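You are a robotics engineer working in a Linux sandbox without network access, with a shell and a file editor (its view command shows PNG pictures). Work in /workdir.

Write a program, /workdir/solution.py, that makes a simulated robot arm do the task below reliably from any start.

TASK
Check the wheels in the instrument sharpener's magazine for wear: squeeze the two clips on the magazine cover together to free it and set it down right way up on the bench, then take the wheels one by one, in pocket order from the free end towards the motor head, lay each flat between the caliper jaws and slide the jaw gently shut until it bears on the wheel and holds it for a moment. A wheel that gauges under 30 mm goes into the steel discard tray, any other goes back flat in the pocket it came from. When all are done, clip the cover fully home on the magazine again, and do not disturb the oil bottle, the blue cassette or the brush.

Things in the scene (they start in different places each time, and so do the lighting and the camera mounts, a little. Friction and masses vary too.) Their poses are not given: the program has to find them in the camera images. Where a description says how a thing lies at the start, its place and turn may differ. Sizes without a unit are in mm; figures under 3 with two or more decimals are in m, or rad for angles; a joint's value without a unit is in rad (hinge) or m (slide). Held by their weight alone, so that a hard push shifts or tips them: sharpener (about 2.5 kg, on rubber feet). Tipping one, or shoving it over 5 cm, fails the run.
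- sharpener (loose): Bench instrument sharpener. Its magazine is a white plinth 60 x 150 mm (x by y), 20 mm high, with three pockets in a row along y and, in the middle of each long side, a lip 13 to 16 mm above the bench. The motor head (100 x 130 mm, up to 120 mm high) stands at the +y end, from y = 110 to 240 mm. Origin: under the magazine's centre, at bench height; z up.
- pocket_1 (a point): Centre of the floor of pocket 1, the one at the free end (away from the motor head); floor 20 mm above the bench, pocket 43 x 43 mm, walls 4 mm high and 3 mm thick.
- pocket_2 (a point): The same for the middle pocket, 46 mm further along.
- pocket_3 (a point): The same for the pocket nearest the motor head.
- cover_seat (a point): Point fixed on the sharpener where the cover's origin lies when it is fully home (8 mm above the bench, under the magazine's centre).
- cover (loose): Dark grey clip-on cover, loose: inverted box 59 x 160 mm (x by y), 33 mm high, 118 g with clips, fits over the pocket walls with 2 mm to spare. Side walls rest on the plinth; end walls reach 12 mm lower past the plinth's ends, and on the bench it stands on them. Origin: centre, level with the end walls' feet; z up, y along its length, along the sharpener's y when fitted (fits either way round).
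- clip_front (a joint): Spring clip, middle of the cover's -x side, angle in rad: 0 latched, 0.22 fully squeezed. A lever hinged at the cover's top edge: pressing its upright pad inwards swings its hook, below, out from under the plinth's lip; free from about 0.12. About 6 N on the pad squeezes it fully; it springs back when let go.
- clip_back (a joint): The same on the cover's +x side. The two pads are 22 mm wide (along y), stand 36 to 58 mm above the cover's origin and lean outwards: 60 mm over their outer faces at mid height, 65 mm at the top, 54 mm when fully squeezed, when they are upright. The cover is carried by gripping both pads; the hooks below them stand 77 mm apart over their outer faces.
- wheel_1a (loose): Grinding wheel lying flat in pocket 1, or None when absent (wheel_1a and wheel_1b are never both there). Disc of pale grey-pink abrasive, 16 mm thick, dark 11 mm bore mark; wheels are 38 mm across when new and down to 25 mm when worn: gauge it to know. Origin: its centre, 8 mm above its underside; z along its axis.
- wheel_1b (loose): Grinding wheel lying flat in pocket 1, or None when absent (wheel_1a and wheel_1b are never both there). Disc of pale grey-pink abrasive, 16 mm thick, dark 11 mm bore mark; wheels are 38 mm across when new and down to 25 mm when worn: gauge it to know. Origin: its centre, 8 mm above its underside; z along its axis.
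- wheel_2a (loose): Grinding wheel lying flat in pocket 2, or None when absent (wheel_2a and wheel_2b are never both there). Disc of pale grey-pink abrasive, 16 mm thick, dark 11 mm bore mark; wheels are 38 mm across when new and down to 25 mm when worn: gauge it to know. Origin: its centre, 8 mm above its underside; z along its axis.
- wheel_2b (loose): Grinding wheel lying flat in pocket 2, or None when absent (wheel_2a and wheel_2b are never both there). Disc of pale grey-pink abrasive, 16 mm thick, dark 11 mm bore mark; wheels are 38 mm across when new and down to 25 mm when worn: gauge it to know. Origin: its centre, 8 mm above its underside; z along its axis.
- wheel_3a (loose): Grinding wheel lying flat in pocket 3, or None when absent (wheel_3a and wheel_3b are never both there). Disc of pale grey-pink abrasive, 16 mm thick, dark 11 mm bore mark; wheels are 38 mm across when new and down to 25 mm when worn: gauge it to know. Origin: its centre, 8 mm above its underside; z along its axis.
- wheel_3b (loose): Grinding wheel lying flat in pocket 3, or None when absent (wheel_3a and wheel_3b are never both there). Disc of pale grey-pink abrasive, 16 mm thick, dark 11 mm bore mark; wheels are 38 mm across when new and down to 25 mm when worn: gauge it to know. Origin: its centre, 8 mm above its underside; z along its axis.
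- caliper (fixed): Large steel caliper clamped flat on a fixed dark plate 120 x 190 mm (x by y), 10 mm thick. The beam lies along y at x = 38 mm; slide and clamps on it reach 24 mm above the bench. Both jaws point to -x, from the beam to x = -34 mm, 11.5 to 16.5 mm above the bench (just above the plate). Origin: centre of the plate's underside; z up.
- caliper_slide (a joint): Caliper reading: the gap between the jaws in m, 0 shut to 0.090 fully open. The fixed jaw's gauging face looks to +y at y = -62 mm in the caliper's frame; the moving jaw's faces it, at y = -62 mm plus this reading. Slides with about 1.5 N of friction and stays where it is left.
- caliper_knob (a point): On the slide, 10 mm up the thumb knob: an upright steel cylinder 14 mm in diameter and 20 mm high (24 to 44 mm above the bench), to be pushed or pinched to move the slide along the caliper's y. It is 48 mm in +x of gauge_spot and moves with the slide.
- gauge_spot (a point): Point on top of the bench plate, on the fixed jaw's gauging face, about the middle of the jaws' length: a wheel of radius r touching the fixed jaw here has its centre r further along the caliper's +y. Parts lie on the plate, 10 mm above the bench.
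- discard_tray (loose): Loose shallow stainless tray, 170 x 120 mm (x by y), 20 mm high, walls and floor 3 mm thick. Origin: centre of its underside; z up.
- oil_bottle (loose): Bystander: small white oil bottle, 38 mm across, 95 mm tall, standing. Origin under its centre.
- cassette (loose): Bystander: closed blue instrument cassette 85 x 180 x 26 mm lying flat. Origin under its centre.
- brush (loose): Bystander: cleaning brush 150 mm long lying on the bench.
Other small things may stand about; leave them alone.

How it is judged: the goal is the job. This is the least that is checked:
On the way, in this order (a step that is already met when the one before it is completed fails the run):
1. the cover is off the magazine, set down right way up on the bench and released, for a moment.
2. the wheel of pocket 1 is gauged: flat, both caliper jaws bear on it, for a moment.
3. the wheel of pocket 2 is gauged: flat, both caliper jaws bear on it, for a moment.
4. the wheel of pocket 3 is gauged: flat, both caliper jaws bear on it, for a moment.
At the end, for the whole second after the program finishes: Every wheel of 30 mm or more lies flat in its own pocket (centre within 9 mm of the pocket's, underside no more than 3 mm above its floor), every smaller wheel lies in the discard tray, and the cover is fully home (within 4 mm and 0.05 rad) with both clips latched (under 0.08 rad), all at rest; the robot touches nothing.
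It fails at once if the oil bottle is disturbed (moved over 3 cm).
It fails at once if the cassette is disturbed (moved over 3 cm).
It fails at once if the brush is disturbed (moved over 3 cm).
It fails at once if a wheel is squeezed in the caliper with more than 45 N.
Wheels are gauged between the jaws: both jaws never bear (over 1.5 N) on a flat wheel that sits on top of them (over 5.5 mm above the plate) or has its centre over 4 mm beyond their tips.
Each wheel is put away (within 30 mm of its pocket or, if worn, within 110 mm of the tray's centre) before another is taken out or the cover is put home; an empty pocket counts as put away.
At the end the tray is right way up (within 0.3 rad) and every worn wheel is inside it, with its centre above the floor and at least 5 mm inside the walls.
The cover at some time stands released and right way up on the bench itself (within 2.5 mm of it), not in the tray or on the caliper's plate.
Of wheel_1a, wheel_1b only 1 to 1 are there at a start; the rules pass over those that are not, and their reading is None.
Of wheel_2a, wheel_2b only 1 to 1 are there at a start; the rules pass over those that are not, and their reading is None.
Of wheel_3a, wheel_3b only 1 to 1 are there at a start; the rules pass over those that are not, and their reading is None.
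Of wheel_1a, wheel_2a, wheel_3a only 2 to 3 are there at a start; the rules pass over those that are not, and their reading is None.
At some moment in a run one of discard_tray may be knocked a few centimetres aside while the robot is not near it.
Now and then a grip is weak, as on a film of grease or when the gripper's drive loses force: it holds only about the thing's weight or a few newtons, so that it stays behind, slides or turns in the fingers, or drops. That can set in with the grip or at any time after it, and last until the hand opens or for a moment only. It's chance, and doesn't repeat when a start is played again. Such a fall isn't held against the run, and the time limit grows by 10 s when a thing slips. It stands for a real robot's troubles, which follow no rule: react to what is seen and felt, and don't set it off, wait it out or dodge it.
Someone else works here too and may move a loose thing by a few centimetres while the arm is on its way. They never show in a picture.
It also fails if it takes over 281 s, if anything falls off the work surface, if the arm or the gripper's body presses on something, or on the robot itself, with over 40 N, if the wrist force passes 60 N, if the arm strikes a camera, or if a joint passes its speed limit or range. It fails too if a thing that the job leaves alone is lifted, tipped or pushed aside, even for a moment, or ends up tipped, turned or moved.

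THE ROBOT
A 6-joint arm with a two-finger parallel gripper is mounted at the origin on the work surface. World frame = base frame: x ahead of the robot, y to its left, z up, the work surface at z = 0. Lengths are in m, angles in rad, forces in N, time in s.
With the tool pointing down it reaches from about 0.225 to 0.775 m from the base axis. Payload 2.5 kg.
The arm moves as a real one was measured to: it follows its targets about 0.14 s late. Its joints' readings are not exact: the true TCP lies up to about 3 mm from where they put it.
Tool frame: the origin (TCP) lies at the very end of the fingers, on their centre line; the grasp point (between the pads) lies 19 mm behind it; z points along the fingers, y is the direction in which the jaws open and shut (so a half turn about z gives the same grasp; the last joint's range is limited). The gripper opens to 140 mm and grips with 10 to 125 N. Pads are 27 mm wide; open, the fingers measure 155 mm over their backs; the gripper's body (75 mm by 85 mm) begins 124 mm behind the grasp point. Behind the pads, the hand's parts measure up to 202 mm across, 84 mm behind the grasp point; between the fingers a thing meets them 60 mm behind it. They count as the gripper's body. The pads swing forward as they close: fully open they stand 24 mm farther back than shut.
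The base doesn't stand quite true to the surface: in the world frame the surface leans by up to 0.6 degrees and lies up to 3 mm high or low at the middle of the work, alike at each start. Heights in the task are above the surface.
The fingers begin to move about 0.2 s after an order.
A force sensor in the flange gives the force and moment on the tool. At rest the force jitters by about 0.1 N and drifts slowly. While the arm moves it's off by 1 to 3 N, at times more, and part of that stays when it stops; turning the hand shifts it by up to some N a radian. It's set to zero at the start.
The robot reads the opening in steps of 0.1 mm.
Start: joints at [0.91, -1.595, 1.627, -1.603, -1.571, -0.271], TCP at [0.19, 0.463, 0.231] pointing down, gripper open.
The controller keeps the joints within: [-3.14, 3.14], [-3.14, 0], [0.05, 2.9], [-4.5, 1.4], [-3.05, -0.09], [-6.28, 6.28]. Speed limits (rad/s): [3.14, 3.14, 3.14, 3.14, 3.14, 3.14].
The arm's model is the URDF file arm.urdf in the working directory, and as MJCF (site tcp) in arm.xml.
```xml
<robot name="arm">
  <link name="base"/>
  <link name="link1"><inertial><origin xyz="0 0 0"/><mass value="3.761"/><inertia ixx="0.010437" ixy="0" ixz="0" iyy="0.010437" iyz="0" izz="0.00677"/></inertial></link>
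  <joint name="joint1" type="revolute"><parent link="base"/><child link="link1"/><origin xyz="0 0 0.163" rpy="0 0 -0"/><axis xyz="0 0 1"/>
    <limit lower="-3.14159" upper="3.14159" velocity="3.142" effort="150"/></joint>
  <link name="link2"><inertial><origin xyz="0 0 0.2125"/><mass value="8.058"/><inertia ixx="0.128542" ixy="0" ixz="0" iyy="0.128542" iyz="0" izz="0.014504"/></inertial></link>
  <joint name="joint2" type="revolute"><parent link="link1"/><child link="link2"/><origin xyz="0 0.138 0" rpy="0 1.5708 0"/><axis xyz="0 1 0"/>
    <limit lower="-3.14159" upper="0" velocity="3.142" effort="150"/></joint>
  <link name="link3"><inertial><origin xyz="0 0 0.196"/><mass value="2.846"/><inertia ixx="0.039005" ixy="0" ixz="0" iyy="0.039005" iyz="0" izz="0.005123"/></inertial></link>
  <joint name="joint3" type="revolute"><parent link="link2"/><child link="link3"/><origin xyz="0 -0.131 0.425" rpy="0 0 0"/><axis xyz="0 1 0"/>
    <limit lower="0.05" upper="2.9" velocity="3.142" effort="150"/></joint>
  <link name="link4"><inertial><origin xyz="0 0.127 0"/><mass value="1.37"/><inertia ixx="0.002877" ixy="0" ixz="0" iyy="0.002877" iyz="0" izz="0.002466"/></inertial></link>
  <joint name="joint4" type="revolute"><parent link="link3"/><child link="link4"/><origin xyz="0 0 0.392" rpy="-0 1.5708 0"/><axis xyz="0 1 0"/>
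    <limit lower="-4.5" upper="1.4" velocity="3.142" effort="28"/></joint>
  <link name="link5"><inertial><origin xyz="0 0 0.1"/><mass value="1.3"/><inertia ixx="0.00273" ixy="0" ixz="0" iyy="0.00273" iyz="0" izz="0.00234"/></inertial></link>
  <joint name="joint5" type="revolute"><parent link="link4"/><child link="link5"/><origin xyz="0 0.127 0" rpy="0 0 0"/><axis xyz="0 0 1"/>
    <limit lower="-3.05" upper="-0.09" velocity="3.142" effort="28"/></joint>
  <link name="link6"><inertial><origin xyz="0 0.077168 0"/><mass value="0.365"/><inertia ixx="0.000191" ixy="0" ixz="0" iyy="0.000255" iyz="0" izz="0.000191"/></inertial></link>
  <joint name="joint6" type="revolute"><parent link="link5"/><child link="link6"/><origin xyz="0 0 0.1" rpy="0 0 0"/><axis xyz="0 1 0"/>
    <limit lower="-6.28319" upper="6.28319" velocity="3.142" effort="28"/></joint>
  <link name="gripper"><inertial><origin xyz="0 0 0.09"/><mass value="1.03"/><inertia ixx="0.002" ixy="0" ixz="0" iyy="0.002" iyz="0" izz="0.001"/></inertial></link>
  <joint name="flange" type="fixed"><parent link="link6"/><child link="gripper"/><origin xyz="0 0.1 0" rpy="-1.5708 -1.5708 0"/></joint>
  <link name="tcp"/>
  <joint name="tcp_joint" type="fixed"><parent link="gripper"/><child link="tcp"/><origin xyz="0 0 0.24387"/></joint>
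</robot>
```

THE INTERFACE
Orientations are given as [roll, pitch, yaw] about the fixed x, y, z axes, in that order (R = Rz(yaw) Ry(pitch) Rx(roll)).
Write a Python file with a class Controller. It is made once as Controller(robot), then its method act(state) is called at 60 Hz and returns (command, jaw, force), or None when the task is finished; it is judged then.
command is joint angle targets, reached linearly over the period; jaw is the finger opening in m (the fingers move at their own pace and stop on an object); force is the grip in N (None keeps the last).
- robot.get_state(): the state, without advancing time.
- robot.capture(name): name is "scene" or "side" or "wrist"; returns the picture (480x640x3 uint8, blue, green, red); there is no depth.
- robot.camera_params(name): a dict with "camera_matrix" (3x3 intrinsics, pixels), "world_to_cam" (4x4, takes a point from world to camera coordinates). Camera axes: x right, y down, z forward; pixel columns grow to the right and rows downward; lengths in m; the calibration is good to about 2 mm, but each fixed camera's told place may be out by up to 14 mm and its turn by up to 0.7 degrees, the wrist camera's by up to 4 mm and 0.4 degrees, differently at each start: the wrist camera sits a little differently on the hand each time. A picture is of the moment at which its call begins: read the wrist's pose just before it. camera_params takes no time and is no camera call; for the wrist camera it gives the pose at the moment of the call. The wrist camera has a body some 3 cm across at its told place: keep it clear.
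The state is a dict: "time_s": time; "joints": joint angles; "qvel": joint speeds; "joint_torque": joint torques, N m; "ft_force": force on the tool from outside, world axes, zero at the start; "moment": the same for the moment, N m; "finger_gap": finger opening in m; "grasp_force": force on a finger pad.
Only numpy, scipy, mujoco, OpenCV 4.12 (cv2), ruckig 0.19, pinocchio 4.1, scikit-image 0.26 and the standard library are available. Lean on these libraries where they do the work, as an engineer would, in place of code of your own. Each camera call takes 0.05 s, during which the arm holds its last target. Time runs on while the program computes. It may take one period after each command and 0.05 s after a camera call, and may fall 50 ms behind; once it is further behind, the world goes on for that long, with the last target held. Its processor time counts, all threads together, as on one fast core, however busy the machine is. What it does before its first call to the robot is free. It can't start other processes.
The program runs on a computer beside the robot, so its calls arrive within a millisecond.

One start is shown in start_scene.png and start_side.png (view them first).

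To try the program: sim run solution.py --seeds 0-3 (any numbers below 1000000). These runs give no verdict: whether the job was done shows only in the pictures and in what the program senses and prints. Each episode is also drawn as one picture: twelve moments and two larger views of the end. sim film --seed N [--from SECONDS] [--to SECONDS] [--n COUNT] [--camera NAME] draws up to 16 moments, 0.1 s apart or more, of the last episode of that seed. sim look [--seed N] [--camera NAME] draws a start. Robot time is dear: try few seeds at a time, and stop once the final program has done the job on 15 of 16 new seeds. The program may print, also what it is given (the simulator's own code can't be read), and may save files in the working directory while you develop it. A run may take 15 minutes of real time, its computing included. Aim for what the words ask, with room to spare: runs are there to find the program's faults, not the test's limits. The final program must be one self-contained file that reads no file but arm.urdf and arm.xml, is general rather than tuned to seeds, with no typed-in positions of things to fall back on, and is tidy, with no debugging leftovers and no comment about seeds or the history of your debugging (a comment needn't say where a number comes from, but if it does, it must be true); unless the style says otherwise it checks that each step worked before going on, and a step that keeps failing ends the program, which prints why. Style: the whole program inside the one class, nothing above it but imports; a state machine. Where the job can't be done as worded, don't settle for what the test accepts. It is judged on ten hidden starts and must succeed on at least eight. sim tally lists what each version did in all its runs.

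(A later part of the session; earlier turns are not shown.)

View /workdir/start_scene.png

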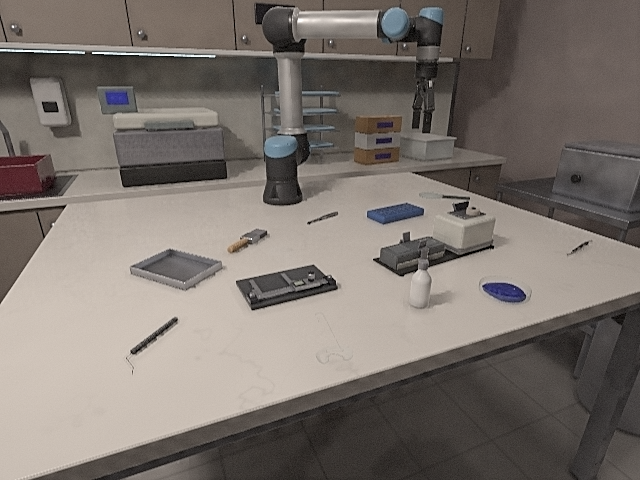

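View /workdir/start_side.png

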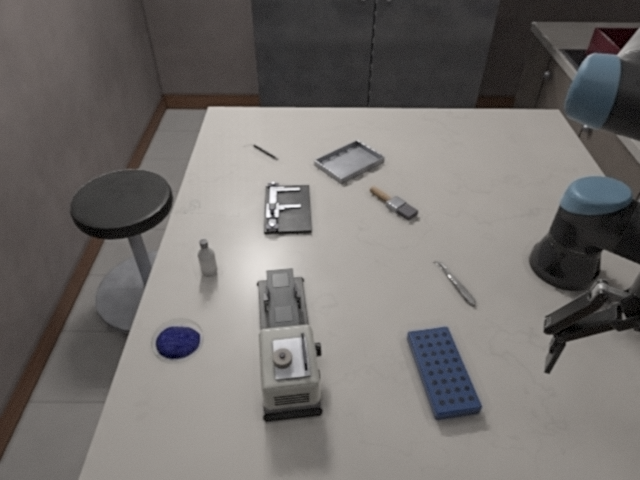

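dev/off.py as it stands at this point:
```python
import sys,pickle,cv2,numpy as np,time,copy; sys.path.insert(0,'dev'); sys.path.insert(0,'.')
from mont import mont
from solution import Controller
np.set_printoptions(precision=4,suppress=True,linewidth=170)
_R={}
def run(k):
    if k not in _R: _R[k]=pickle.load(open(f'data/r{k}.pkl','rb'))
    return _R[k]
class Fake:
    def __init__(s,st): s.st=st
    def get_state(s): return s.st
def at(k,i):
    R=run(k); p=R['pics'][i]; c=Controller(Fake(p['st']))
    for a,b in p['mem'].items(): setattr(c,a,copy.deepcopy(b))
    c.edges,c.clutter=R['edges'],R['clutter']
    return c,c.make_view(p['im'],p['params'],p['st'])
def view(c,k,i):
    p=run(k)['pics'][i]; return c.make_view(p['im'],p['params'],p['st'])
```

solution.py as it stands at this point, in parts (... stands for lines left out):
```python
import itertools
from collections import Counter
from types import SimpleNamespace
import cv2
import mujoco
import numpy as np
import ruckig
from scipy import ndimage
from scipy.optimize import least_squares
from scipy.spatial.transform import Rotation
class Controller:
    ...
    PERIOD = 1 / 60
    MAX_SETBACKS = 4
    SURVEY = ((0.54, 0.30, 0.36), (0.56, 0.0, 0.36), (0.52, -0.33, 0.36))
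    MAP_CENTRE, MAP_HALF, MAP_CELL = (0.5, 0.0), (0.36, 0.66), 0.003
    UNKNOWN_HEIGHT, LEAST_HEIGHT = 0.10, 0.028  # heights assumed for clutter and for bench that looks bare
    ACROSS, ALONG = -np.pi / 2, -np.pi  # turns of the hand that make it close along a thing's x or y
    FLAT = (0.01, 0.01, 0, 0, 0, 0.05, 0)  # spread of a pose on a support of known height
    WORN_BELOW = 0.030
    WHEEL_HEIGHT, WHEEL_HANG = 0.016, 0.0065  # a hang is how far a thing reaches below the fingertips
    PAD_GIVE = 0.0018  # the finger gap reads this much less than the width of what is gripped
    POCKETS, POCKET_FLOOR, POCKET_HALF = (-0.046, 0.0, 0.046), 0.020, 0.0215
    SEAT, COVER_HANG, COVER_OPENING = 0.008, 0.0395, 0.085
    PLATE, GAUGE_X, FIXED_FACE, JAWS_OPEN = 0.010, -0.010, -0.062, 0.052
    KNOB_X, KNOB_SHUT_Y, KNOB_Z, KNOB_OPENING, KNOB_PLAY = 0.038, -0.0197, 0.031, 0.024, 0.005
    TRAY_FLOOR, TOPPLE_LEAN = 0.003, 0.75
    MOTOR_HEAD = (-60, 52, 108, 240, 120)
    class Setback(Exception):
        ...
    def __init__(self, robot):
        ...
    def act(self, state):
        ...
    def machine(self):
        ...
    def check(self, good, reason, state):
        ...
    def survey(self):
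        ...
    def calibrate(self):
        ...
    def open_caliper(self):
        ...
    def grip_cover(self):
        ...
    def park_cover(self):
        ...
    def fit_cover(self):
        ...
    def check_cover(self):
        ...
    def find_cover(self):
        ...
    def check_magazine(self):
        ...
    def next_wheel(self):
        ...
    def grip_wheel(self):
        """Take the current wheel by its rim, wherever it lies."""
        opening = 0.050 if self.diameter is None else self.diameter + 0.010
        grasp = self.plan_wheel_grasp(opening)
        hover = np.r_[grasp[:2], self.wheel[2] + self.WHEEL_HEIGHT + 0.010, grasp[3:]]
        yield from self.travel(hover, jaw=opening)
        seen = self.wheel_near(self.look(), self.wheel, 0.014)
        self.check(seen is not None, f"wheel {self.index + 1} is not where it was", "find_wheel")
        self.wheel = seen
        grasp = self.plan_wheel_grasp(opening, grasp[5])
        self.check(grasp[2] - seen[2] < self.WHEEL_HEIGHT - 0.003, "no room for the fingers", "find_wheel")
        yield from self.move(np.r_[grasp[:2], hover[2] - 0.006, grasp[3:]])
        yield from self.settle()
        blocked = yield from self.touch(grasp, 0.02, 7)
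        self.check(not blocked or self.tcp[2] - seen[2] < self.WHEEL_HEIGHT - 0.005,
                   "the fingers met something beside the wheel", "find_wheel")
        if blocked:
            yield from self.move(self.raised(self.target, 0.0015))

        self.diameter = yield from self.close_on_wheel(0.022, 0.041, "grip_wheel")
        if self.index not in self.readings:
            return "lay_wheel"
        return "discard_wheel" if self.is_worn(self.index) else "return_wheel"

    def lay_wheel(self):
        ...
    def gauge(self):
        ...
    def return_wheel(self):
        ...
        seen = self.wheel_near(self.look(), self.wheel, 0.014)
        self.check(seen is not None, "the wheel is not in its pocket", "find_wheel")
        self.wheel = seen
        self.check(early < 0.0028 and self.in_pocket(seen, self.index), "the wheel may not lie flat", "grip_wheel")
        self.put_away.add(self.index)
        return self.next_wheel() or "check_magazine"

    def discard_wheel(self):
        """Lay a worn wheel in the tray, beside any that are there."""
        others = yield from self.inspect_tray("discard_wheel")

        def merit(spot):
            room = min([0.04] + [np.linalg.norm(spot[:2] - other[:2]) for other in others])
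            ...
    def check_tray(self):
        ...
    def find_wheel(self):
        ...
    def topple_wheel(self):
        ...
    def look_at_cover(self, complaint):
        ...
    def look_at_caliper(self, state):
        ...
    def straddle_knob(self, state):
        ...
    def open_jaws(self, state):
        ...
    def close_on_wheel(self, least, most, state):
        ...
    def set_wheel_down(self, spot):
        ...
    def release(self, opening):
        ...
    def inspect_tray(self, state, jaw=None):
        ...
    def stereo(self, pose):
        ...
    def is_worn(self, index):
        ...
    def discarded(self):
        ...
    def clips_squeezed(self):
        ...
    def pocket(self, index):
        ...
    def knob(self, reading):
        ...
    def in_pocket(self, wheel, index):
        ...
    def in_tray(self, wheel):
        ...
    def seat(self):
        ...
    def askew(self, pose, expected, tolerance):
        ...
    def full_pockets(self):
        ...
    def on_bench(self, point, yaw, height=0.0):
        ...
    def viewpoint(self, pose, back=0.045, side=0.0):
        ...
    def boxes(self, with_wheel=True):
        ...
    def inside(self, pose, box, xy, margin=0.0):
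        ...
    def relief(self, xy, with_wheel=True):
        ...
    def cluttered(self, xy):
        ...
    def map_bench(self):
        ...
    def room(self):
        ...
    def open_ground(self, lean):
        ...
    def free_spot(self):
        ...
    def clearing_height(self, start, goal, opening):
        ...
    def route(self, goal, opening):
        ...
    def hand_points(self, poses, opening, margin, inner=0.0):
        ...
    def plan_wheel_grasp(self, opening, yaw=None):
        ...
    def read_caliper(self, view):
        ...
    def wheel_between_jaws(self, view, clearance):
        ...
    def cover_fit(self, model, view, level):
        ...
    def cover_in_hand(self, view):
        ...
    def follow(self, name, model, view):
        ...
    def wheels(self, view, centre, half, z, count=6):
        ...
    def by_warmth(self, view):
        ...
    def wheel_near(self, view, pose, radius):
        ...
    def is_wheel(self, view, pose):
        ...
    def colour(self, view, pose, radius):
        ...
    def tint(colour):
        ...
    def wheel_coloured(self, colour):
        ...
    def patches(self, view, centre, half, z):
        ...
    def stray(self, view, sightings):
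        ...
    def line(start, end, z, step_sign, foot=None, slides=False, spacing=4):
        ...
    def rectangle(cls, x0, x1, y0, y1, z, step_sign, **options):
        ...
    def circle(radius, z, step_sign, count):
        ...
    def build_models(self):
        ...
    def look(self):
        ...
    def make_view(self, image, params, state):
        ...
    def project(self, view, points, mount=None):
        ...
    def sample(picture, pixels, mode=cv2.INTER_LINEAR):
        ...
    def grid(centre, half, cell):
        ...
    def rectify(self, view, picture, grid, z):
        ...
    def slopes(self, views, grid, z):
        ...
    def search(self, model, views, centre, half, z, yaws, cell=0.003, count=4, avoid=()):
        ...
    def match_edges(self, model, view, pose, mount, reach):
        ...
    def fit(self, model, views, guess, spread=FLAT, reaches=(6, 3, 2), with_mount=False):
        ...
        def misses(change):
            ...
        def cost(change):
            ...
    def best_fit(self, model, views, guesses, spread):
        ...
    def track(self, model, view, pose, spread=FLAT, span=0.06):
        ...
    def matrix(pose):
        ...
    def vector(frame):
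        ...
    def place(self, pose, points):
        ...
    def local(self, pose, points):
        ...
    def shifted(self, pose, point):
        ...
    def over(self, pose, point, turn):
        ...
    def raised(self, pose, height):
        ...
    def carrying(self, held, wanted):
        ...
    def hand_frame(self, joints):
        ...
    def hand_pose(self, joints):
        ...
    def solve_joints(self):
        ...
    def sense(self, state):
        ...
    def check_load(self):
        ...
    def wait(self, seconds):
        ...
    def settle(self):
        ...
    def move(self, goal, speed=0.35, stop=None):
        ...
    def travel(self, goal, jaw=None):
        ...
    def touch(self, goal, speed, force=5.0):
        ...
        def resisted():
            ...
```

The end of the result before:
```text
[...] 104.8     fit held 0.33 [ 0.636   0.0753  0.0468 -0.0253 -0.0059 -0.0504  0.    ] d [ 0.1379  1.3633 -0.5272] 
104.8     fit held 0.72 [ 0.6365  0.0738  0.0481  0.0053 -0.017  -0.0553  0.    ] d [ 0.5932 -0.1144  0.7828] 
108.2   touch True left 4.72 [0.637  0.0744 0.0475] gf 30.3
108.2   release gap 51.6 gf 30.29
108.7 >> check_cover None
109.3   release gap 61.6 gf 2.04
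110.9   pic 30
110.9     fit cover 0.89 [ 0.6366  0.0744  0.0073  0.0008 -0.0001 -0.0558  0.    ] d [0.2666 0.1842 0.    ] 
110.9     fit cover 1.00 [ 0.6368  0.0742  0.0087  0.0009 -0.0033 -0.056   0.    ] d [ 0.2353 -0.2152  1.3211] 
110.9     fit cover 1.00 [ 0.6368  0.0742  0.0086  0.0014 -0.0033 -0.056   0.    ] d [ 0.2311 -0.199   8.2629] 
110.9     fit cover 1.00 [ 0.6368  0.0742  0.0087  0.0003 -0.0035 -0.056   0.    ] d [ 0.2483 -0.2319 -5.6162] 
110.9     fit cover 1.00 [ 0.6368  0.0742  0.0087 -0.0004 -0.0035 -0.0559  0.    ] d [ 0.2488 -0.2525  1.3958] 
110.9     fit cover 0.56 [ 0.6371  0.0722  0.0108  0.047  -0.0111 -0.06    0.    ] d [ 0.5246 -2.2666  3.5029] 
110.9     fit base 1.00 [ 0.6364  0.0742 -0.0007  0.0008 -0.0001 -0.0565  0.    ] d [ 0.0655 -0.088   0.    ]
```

```bash
cd /workdir && cat dev/pics.py dev/mont.py; grep -n -B1 -A6 'fit magazine 0.69' data/r12.txt | head -30 | cut -c1-150; grep -n -B2 -A1 'fit magazine 0.7[13]' data/r13.txt | cut -c1-150; grep -B1 -A5 'pic.*' data/r13.txt | grep -E 'pic|tray' | cut -c1-150 | tail -60
```

```bash
cd /workdir && cat > dev/ov.py <<'E'
from off import *
def overlay(c,v,name,pose,reach=2,crop=True,scale=2):
    m=c.models[name]; im=cv2.resize(v.image,None,fx=scale,fy=scale,interpolation=cv2.INTER_CUBIC)
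    r=c.match_edges(m,v,pose,c.mount,reach)
    pts=m[:,:3]+np.outer(m[:,7],(0,pose[6],0)); facing=np.sum((c.local(pose,v.camera[:3,3])[:2]-pts[:,:2])*m[:,4:6],axis=1)>0; pts[facing,2]=m[facing,3]
    px=c.project(v,c.place(pose,pts)); good=r.hit.copy(); good[r.hit]=np.abs(np.sum((px[r.hit]-r.pixels)*r.normal,axis=1))<1
    for p,g,vis in zip(px,good,r.visible):
        cv2.circle(im,tuple(((p+.5)*scale-.5).round().astype(int)),1,(0,255,0) if g else (0,0,255) if vis else (255,0,0),-1)
    if crop:
        a=np.clip(px.min(0)-20,0,(640,480))*scale; b=np.clip(px.max(0)+20,0,(640,480))*scale; im=im[int(a[1]):int(b[1]),int(a[0]):int(b[0])]
    return im
def sheet(ims,cols,size=(600,600),name='m.png'):
    out=[]
    for im in ims:
        f=min(size[0]/im.shape[1],size[1]/im.shape[0]); t=cv2.resize(im,None,fx=f,fy=f,interpolation=cv2.INTER_AREA if f<1 else cv2.INTER_LINEAR); o=np.zeros((size[1],size[0],3),np.uint8); o[:t.shape[0],:t.shape[1]]=t[:size[1],:size[0]]; out.append(o)
    while len(out)%cols: out.append(np.zeros_like(out[0]))
    cv2.imwrite(name,np.vstack([np.hstack(out[i:i+cols]) for i in range(0,len(out),cols)]))
E
cat > dev/t16.py <<'E'
from ov import *
ims=[]
c,v=at(10,29); ims.append(overlay(c,v,'held',np.array([0.6365,0.0738,0.0481,0.0053,-0.017,-0.0553,0])))
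for k in (12,13):
    i=[i for i,p in enumerate(run(k)['pics']) if p['tag']=='check_magazine'][0]
    c,v=at(k,i); ims.append(overlay(c,v,'magazine',c.fit(c.models['magazine'],[v],c.sharpener).pose))
for k in (11,12,13):
    i=[i for i,p in enumerate(run(k)['pics']) if p['tag']=='check_tray'][0]
    c,v=at(k,i); ims.append(overlay(c,v,'tray',c.track(c.models['tray'],v,c.tray).pose))
sheet(ims,3)
E
python3 dev/t16.py
```

```text
import sys,pickle,cv2; sys.path.insert(0,'dev')
from mont import mont
ims=[]
for a in sys.argv[1:]:
    k,ii=a.split(':'); P=pickle.load(open(f'data/r{k}.pkl','rb'))['pics']
    for i in ii.split(','):
        im=P[int(i)]['im'].copy(); cv2.putText(im,f"{k}:{i} {P[int(i)]['tag']}",(5,15),0,.5,(0,0,255)); ims.append(im)
cv2.imwrite('m.png',mont(ims))
import cv2,numpy as np,pickle,sys
def mont(ims,c=3):
    ims=list(ims)
    while len(ims)%c: ims.append(np.zeros_like(ims[0]))
    return np.vstack([np.hstack(ims[i:i+c]) for i in range(0,len(ims),c)])
if __name__=='__main__':
    L=pickle.load(open(sys.argv[1],'rb')); cv2.imwrite('m.png',mont([l['im'] for l in L if l['cam']=='wrist']))
70-36.4   pic 12
71:36.4     fit magazine 0.69 [ 0.6635  0.0986 -0.0014 -0.0001  0.0055 -0.1215  0.    ] d [-0.1661 -0.3569  0.    ] 
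72:36.4     fit magazine 0.69 [ 0.6635  0.0986 -0.0014 -0.0001  0.0055 -0.1215  0.    ] d [ 1.8357 -2.3579  0.    ] 
73-36.4     fit magazine 0.35 [ 0.6656  0.115  -0.0014 -0.0001  0.0055 -0.122   0.    ] d [1.847  0.0945 0.    ] 
74-36.4     fit magazine 0.31 [ 0.6624  0.0889 -0.0014 -0.0001  0.0055 -0.1215  0.    ] d [0.6603 2.0092 0.    ] 
75-36.4     fit magazine 0.23 [ 0.6669  0.1256 -0.0014 -0.0001  0.0055 -0.1218  0.    ] d [ 1.1464 -1.3371  0.    ] 
76-36.4     fit bore 0.90 [0.6591 0.0526 0.0186 0.     0.     0.     0.    ] d [-0.1403 -0.268   0.    ] 
77-36.4     fit bore 0.90 [0.6656 0.0997 0.0186 0.     0.     0.     0.    ] d [-0.4249 -0.0719  0.    ] 
78-36.4     fit bore 0.90 [0.6672 0.1449 0.0186 0.     0.     0.     0.    ] d [ 0.3532 -0.4955  0.    ] 
71-34.8 >> check_magazine None
72-36.1   pic 12
73:36.1     fit magazine 0.73 [ 0.6688  0.162  -0.0017 -0.0016  0.0035  0.1215  0.    ] d [0.3028 0.1558 0.    ] 
74:36.1     fit magazine 0.73 [ 0.6688  0.162  -0.0017 -0.0016  0.0035  0.1215  0.    ] d [0.3028 0.1558 0.    ] 
75-36.1     fit magazine 0.35 [ 0.67    0.1524 -0.0017 -0.0016  0.0035  0.122   0.    ] d [-0.5479  2.5729  0.    ] 
--
226-135.4 >> check_magazine None
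227-138.2   pic 35
228:138.2     fit magazine 0.71 [ 0.6688  0.162  -0.0017 -0.0016  0.0035  0.1214  0.    ] d [-0.0034 -0.0175  0.    ] 
229:138.2     fit magazine 0.71 [ 0.6688  0.162  -0.0017 -0.0016  0.0035  0.1214  0.    ] d [-0.0034 -0.0175  0.    ] 
230-138.2     fit magazine 0.42 [ 0.67    0.1524 -0.0017 -0.0016  0.0035  0.122   0.    ] d [-0.8396  2.4636  0.    ] 
57.3   pic 17
62.1   pic 18
62.1     fit tray 0.03 [ 0.4922 -0.4715  0.0002  0.0008  0.0037  0.7482  0.    ] d [-0.7544  1.1594  0.    ] 
62.1     fit tray 0.60 [ 0.4452 -0.5143  0.0002  0.0008  0.0037  0.7659  0.    ] d [0.2054 0.3463 0.    ] 
62.1     fit tray 0.25 [ 0.4564 -0.5036  0.0002  0.0008  0.0037  0.7666  0.    ] d [-0.5352  0.9903  0.    ] 
62.1     fit tray 0.38 [ 0.4348 -0.517   0.0002  0.0008  0.0037  0.745   0.    ] d [ 1.8769 -0.419   0.    ] 
62.1     fit tray 0.25 [ 0.4372 -0.5067  0.0002  0.0008  0.0037  0.6739  0.    ] d [ 0.2262 -2.0641  0.    ] 
63.1   pic 19
63.1     fit tray 0.65 [ 0.4456 -0.514   0.0002  0.0008  0.0037  0.7627  0.    ] d [0.3814 0.3003 0.    ] 
63.1     fit tray 0.65 [ 0.4458 -0.5143  0.0002  0.0008  0.0037  0.7616  0.    ] d [-1.3286  0.0019  0.    ] 
63.1     fit tray 0.50 [ 0.4358 -0.5183  0.0002  0.0008  0.0037  0.7702  0.    ] d [ 0.6038 -2.0089  0.    ] 
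63.1     fit tray 0.47 [ 0.4552 -0.524   0.0002  0.0008  0.0037  0.759   0.    ] d [-2.012   0.2358  0.    ] 
63.1     fit tray 0.33 [ 0.4441 -0.5248  0.0002  0.0008  0.0037  0.6645  0.    ] d [0.9557 1.5072 0.    ] 
66.5 >> check_tray 0
68.0   pic 20
68.0     fit tray 0.61 [ 0.4455 -0.5138  0.0002  0.0008  0.0037  0.7643  0.    ] d [-0.0536  0.1819  0.    ] 
68.0     fit tray 0.57 [ 0.4459 -0.5142  0.0002  0.0008  0.0037  0.7622  0.    ] d [-1.6919 -0.1848  0.    ] 
68.0     fit tray 0.59 [ 0.438  -0.5161  0.0002  0.0008  0.0037  0.7684  0.    ] d [ 2.4036 -0.111   0.    ] 
68.0     fit tray 0.31 [ 0.4561 -0.5248  0.0002  0.0008  0.0037  0.7623  0.    ] d [-1.4928 -0.8652  0.    ] 
68.0     fit tray 0.27 [ 0.4566 -0.5067  0.0002  0.0008  0.0037  0.7629  0.    ] d [-0.9998 -0.7162  0.    ] 
71.0   pic 21
80.4   pic 22
86.6   pic 23
88.4   pic 24
91.1   pic 25
96.1   pic 26
96.1     fit tray 0.57 [ 0.4457 -0.5141  0.0002  0.0008  0.0037  0.7614  0.    ] d [ 0.2191 -0.3446  0.    ] 
96.1     fit tray 0.34 [ 0.4468 -0.5153  0.0002  0.0008  0.0037  0.7584  0.    ] d [-0.6806  0.4858  0.    ] 
96.1     fit tray 0.51 [ 0.4358 -0.5183  0.0002  0.0008  0.0037  0.7709  0.    ] d [ 0.2812 -0.5229  0.    ] 
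96.1     fit tray 0.45 [ 0.4552 -0.5241  0.0002  0.0008  0.0037  0.7592  0.    ] d [-2.2758 -0.302   0.    ] 
96.1     fit tray 0.36 [ 0.4398 -0.5081  0.0002  0.0008  0.0037  0.7728  0.    ] d [ 0.2485 -2.3286  0.    ] 
99.7 >> check_tray 1
101.2   pic 27
101.2     fit tray 0.63 [ 0.4457 -0.5141  0.0002  0.0008  0.0037  0.7636  0.    ] d [-0.0548  0.0416  0.    ] 
101.2     fit tray 0.46 [ 0.4459 -0.5144  0.0002  0.0008  0.0037  0.7609  0.    ] d [-1.7839 -0.2283  0.    ] 
101.2     fit tray 0.55 [ 0.4381 -0.516   0.0002  0.0008  0.0037  0.7675  0.    ] d [2.3456 0.1418 0.    ] 
101.2     fit tray 0.44 [ 0.4556 -0.5245  0.0002  0.0008  0.0037  0.7648  0.    ] d [-2.1363 -0.3434  0.    ] 
101.2     fit tray 0.33 [ 0.4464 -0.526   0.0002  0.0008  0.0037  0.8975  0.    ] d [0.636  0.0991 0.    ] 
104.4   pic 28
114.0   pic 29
120.4   pic 30
122.8   pic 31
125.5   pic 32
130.5   pic 33
130.5     fit tray 0.64 [ 0.4455 -0.5139  0.0002  0.0008  0.0037  0.7616  0.    ] d [-0.2068  0.2052  0.    ] 
130.5     fit tray 0.45 [ 0.4461 -0.5145  0.0002  0.0008  0.0037  0.7595  0.    ] d [-1.5805 -0.4136  0.    ] 
130.5     fit tray 0.60 [ 0.4381 -0.5159  0.0002  0.0008  0.0037  0.768   0.    ] d [2.4634 0.1708 0.    ] 
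130.5     fit tray 0.32 [ 0.4561 -0.5251  0.0002  0.0008  0.0037  0.7621  0.    ] d [-1.5468 -0.9501  0.    ] 
130.5     fit tray 0.34 [ 0.4442 -0.5244  0.0002  0.0008  0.0037  0.6611  0.    ] d [0.5259 1.6968 0.    ] 
133.9 >> check_tray 2
135.4   pic 34
135.4     fit tray 0.53 [ 0.4455 -0.5138  0.0002  0.0008  0.0037  0.7638  0.    ] d [0.0345 0.1033 0.    ] 
135.4     fit tray 0.51 [ 0.4459 -0.5142  0.0002  0.0008  0.0037  0.761   0.    ] d [-1.517  -0.3421  0.    ] 
135.4     fit tray 0.54 [ 0.4381 -0.516   0.0002  0.0008  0.0037  0.7688  0.    ] d [ 2.6141 -0.0908  0.    ] 
135.4     fit tray 0.47 [ 0.4554 -0.5242  0.0002  0.0008  0.0037  0.7604  0.    ] d [-2.071  -0.2653  0.    ] 
135.4     fit tray 0.23 [ 0.4558 -0.5064  0.0002  0.0008  0.0037  0.7536  0.    ] d [-1.6328 -0.4813  0.    ] 
138.2   pic 35
139.4   pic 36
145.2   pic 37
151.3   pic 38
```

View /workdir/m.png

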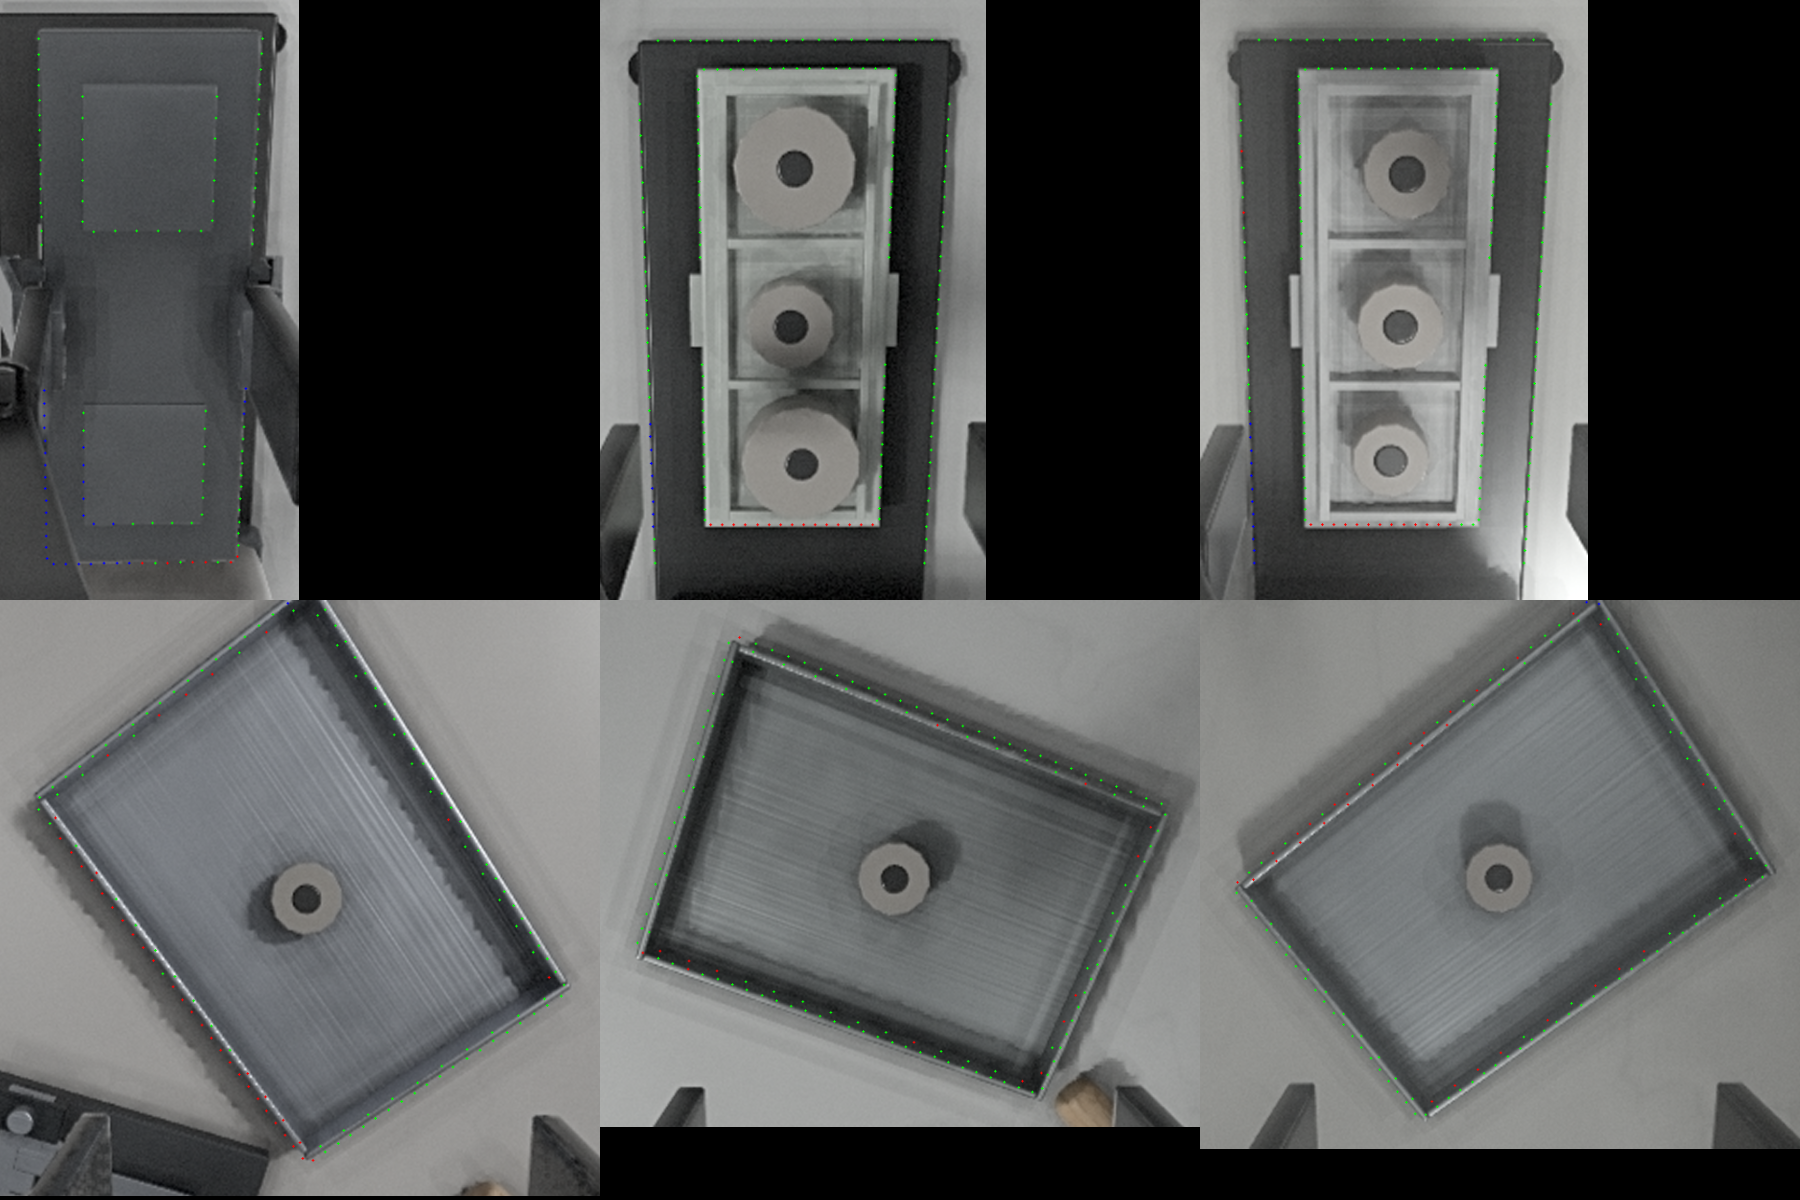

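```bash
cd /workdir && cat > dev/t17.py <<'E'
from ov import *
R=Controller.rectangle
V={'old':np.vstack([R(-85,85,-60,60,20,1,foot=0,spacing=6),R(-82,82,-57,57,20,0,spacing=12)]),
 'a':np.vstack([R(-85,85,-60,60,20,0,foot=0,spacing=6),R(-82,82,-57,57,20,1,spacing=6)]),
 'b':np.vstack([R(-85,85,-60,60,20,0,spacing=6),R(-82,82,-57,57,20,0,spacing=6)]),
 'c':np.vstack([R(-85,85,-60,60,20,0,spacing=6),R(-83,83,-58,58,20,1,spacing=6)]),
 'd':np.vstack([R(-85,85,-60,60,20,0,spacing=6),R(-82,82,-57,57,20,1,spacing=6)]),
 'e':R(-82.5,82.5,-57.5,57.5,20,1,spacing=4),
}
for k in (0,2,3,4,5,10,11,12,13):
    c,_=at(k,8); vs=[view(c,k,i) for i in range(3)]; c.mount=np.zeros(6); out=[]
    for n,m in V.items():
        g=c.search(m,vs,c.MAP_CENTRE,np.subtract(c.MAP_HALF,.08),0.,np.arange(0,np.pi,.05),avoid=[c.caliper,c.sharpener],count=12)
        f=c.best_fit(m,vs,g[:4],(0.01,0.01,0.003,0,0,0.05,0))
        far=[(s,c.fit(m,vs,p,(0.01,0.01,0.003,0,0,0.05,0)).quality) for s,p in g if np.linalg.norm(p[:2]-c.tray[:2])>.05][:1]
        out.append('%s s%.2f q%.2f d%2.0f far%s'%(n,g[0][0],f.quality,1000*np.linalg.norm(f.pose[:2]-c.tray[:2]),' %.2f/%.2f'%far[0] if far else ' ---------'))
    print(k,' | '.join(out))
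for k in (0,2,3,4,5,8,9,11,12,13):
    for i,p in enumerate(run(k)['pics']):
        if p['tag'] in('discard_wheel','check_tray'):
            c,v=at(k,i); fs=[c.track(m,v,c.tray,span=.08) for m in V.values()]
            print(k,i,' | '.join('%s q%.2f %s'%(n,f.quality,((f.pose-fs[4].pose)[:2]*1000).round(0)) for n,f in zip(V,fs)))
E
python3 dev/t17.py
```

```text
0 old s0.50 q0.66 d 0 far 0.38/0.30 | a s0.46 q0.74 d 1 far 0.39/0.33 | b s0.54 q0.66 d 6 far 0.40/0.33 | c s0.49 q0.54 d 6 far 0.38/0.39 | d s0.46 q0.50 d 7 far 0.39/0.34 | e s0.41 q0.89 d 2 far 0.41/0.41
2 old s0.52 q0.66 d 0 far 0.43/0.24 | a s0.52 q0.63 d13 far 0.44/0.26 | b s0.56 q0.75 d13 far 0.44/0.28 | c s0.53 q0.59 d14 far 0.44/0.38 | d s0.52 q0.72 d13 far 0.44/0.28 | e s0.53 q0.93 d13 far 0.47/0.48
3 old s0.60 q0.62 d 0 far 0.44/0.23 | a s0.59 q0.80 d 1 far 0.45/0.23 | b s0.65 q0.54 d 8 far 0.45/0.37 | c s0.61 q0.63 d 1 far 0.44/0.46 | d s0.59 q0.63 d 2 far 0.45/0.35 | e s0.61 q0.99 d 2 far 0.46/0.61
4 old s0.58 q0.73 d 0 far 0.40/0.22 | a s0.55 q0.57 d 3 far 0.41/0.29 | b s0.62 q0.58 d 3 far 0.41/0.37 | c s0.57 q0.53 d 3 far 0.40/0.41 | d s0.55 q0.66 d 2 far 0.41/0.37 | e s0.50 q0.91 d 4 far 0.46/0.70
5 old s0.60 q0.62 d 1 far 0.44/0.23 | a s0.59 q0.80 d 2 far 0.45/0.23 | b s0.65 q0.54 d 7 far 0.45/0.37 | c s0.61 q0.63 d 2 far 0.44/0.46 | d s0.59 q0.63 d 2 far 0.45/0.35 | e s0.61 q0.99 d 2 far 0.46/0.61
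10 old s0.45 q0.51 d 2 far 0.45/0.25 | a s0.46 q0.65 d 3 far 0.46/0.33 | b s0.52 q0.52 d10 far 0.46/0.33 | c s0.45 q0.69 d 4 far 0.45/0.37 | d s0.46 q0.62 d 3 far 0.46/0.32 | e s0.50 q1.00 d 4 far 0.50/0.61
11 old s0.53 q0.59 d 3 far 0.53/0.29 | a s0.54 q0.54 d 9 far 0.54/0.42 | b s0.66 q0.62 d 4 far 0.54/0.48 | c s0.54 q0.57 d 4 far 0.54/0.52 | d s0.54 q0.70 d 3 far 0.54/0.47 | e s0.58 q0.52 d723 far 0.58/0.52
12 old s0.54 q0.52 d 2 far 0.50/0.39 | a s0.55 q0.79 d 1 far 0.51/0.33 | b s0.62 q0.66 d 9 far 0.51/0.35 | c s0.55 q0.61 d 1 far 0.51/0.35 | d s0.55 q0.67 d 1 far 0.51/0.35 | e s0.64 q0.75 d 1 far 0.52/0.68
13 old s0.50 q0.55 d 3 far 0.35/0.23 | a s0.47 q0.76 d 2 far 0.36/0.31 | b s0.56 q0.61 d18 far 0.36/0.32 | c s0.48 q0.53 d18 far 0.36/0.27 | d s0.47 q0.72 d 2 far 0.36/0.33 | e s0.46 q1.00 d 1 far 0.38/0.41
0 17 old q0.70 [ 2. -2.] | a q0.39 [0. 0.] | b q0.62 [ 13. -15.] | c q0.91 [ 0. -1.] | d q0.39 [0. 0.] | e q0.64 [ 0. -0.]
0 18 old q0.71 [-4.  0.] | a q0.61 [0. 0.] | b q0.61 [-0.  0.] | c q0.62 [0. 2.] | d q0.61 [0. 0.] | e q0.55 [0. 1.]
0 19 old q0.73 [-0.  0.] | a q0.69 [0. 0.] | b q0.88 [ 0. -0.] | c q0.65 [ 0. -3.] | d q0.69 [0. 0.] | e q0.57 [-0. -4.]
4 28 old q0.80 [-3. -0.] | a q0.61 [0. 0.] | b q0.57 [0. 0.] | c q0.61 [-1.  1.] | d q0.61 [0. 0.] | e q0.51 [-1.  0.]
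4 29 old q0.85 [-3. -3.] | a q0.56 [0. 0.] | b q0.69 [-3. -3.] | c q0.71 [-1. -0.] | d q0.56 [0. 0.] | e q0.51 [-2. -3.]
5 36 old q0.62 [ 6. -4.] | a q0.43 [ 1. -1.] | b q0.62 [3. 1.] | c q0.93 [1. 1.] | d q0.54 [0. 0.] | e q0.57 [ 1. -0.]
5 37 old q0.67 [0. 0.] | a q0.68 [0. 0.] | b q0.67 [-0. -0.] | c q0.88 [-4.  4.] | d q0.68 [0. 0.] | e q0.48 [-1. -3.]
5 38 old q0.72 [0. 0.] | a q0.70 [0. 0.] | b q0.74 [-1.  2.] | c q0.88 [-4.  4.] | d q0.70 [0. 0.] | e q0.50 [-4.  3.]
8 28 old q0.81 [-3. -0.] | a q0.57 [0. 0.] | b q0.58 [ 0. -0.] | c q0.60 [-1.  1.] | d q0.57 [0. 0.] | e q0.50 [-1.  0.]
8 29 old q0.86 [-0.  0.] | a q0.52 [0. 0.] | b q0.69 [ 0. -0.] | c q0.72 [1. 1.] | d q0.52 [0. 0.] | e q0.50 [1. 0.]
11 18 old q0.78 [-0.  4.] | a q0.59 [0. 0.] | b q0.59 [-0. -0.] | c q0.82 [-1.  1.] | d q0.59 [0. 0.] | e q0.71 [-1. -0.]
11 19 old q0.57 [0. 2.] | a q0.54 [0. 0.] | b q0.63 [11.  7.] | c q0.88 [-0. -1.] | d q0.54 [0. 0.] | e q0.51 [-0. -2.]
11 20 old q0.60 [1. 2.] | a q0.55 [0. 0.] | b q0.63 [11.  9.] | c q0.84 [ 0. -1.] | d q0.55 [0. 0.] | e q0.47 [ 1. -2.]
11 26 old q0.50 [0. 1.] | a q0.58 [0. 0.] | b q0.65 [11.  8.] | c q0.82 [-1. -1.] | d q0.58 [0. 0.] | e q0.53 [-0. -2.]
11 27 old q0.49 [ 4. -0.] | a q0.52 [0. 0.] | b q0.60 [11.  9.] | c q0.92 [ 1. -1.] | d q0.52 [0. 0.] | e q0.47 [ 1. -2.]
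12 25 old q0.50 [1. 0.] | a q0.45 [0. 0.] | b q0.45 [-0.  0.] | c q0.86 [ 0. -0.] | d q0.45 [0. 0.] | e q0.52 [ 0. -1.]
12 26 old q0.85 [ 2. -3.] | a q0.44 [0. 0.] | b q0.44 [0. 0.] | c q0.88 [ 1. -1.] | d q0.44 [0. 0.] | e q0.50 [ 2. -1.]
12 27 old q0.87 [ 1. -3.] | a q0.45 [0. 0.] | b q0.45 [-11.  -4.] | c q0.94 [ 1. -1.] | d q0.45 [0. 0.] | e q0.50 [ 2. -1.]
13 18 old q0.60 [2. 2.] | a q0.48 [0. 0.] | b q0.47 [0. 0.] | c q0.97 [-0.  2.] | d q0.48 [0. 0.] | e q0.64 [0. 3.]
13 19 old q0.65 [3. 2.] | a q0.38 [0. 0.] | b q0.38 [0. 0.] | c q0.77 [0. 2.] | d q0.38 [0. 0.] | e q0.52 [-0.  1.]
13 20 old q0.61 [ 0. -0.] | a q0.52 [0. 0.] | b q0.53 [ 0. -0.] | c q0.71 [-2. -0.] | d q0.52 [0. 0.] | e q0.50 [-2. -1.]
13 26 old q0.57 [ 1. -1.] | a q0.33 [0. 0.] | b q0.62 [-10.  -4.] | c q0.71 [-2. -0.] | d q0.33 [0. 0.] | e q0.53 [-2. -1.]
13 27 old q0.63 [ 1. -1.] | a q0.46 [0. 0.] | b q0.44 [-0.  0.] | c q0.69 [-2. -0.] | d q0.46 [0. 0.] | e q0.50 [-2. -1.]
13 33 old q0.64 [ 1. -0.] | a q0.40 [0. 0.] | b q0.58 [-10.  -4.] | c q0.77 [-2. -0.] | d q0.40 [0. 0.] | e q0.50 [-2. -1.]
13 34 old q0.53 [ 0. -0.] | a q0.43 [0. 0.] | b q0.52 [ 10. -15.] | c q0.81 [-2. -0.] | d q0.43 [0. 0.] | e q0.50 [-2. -1.]
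```

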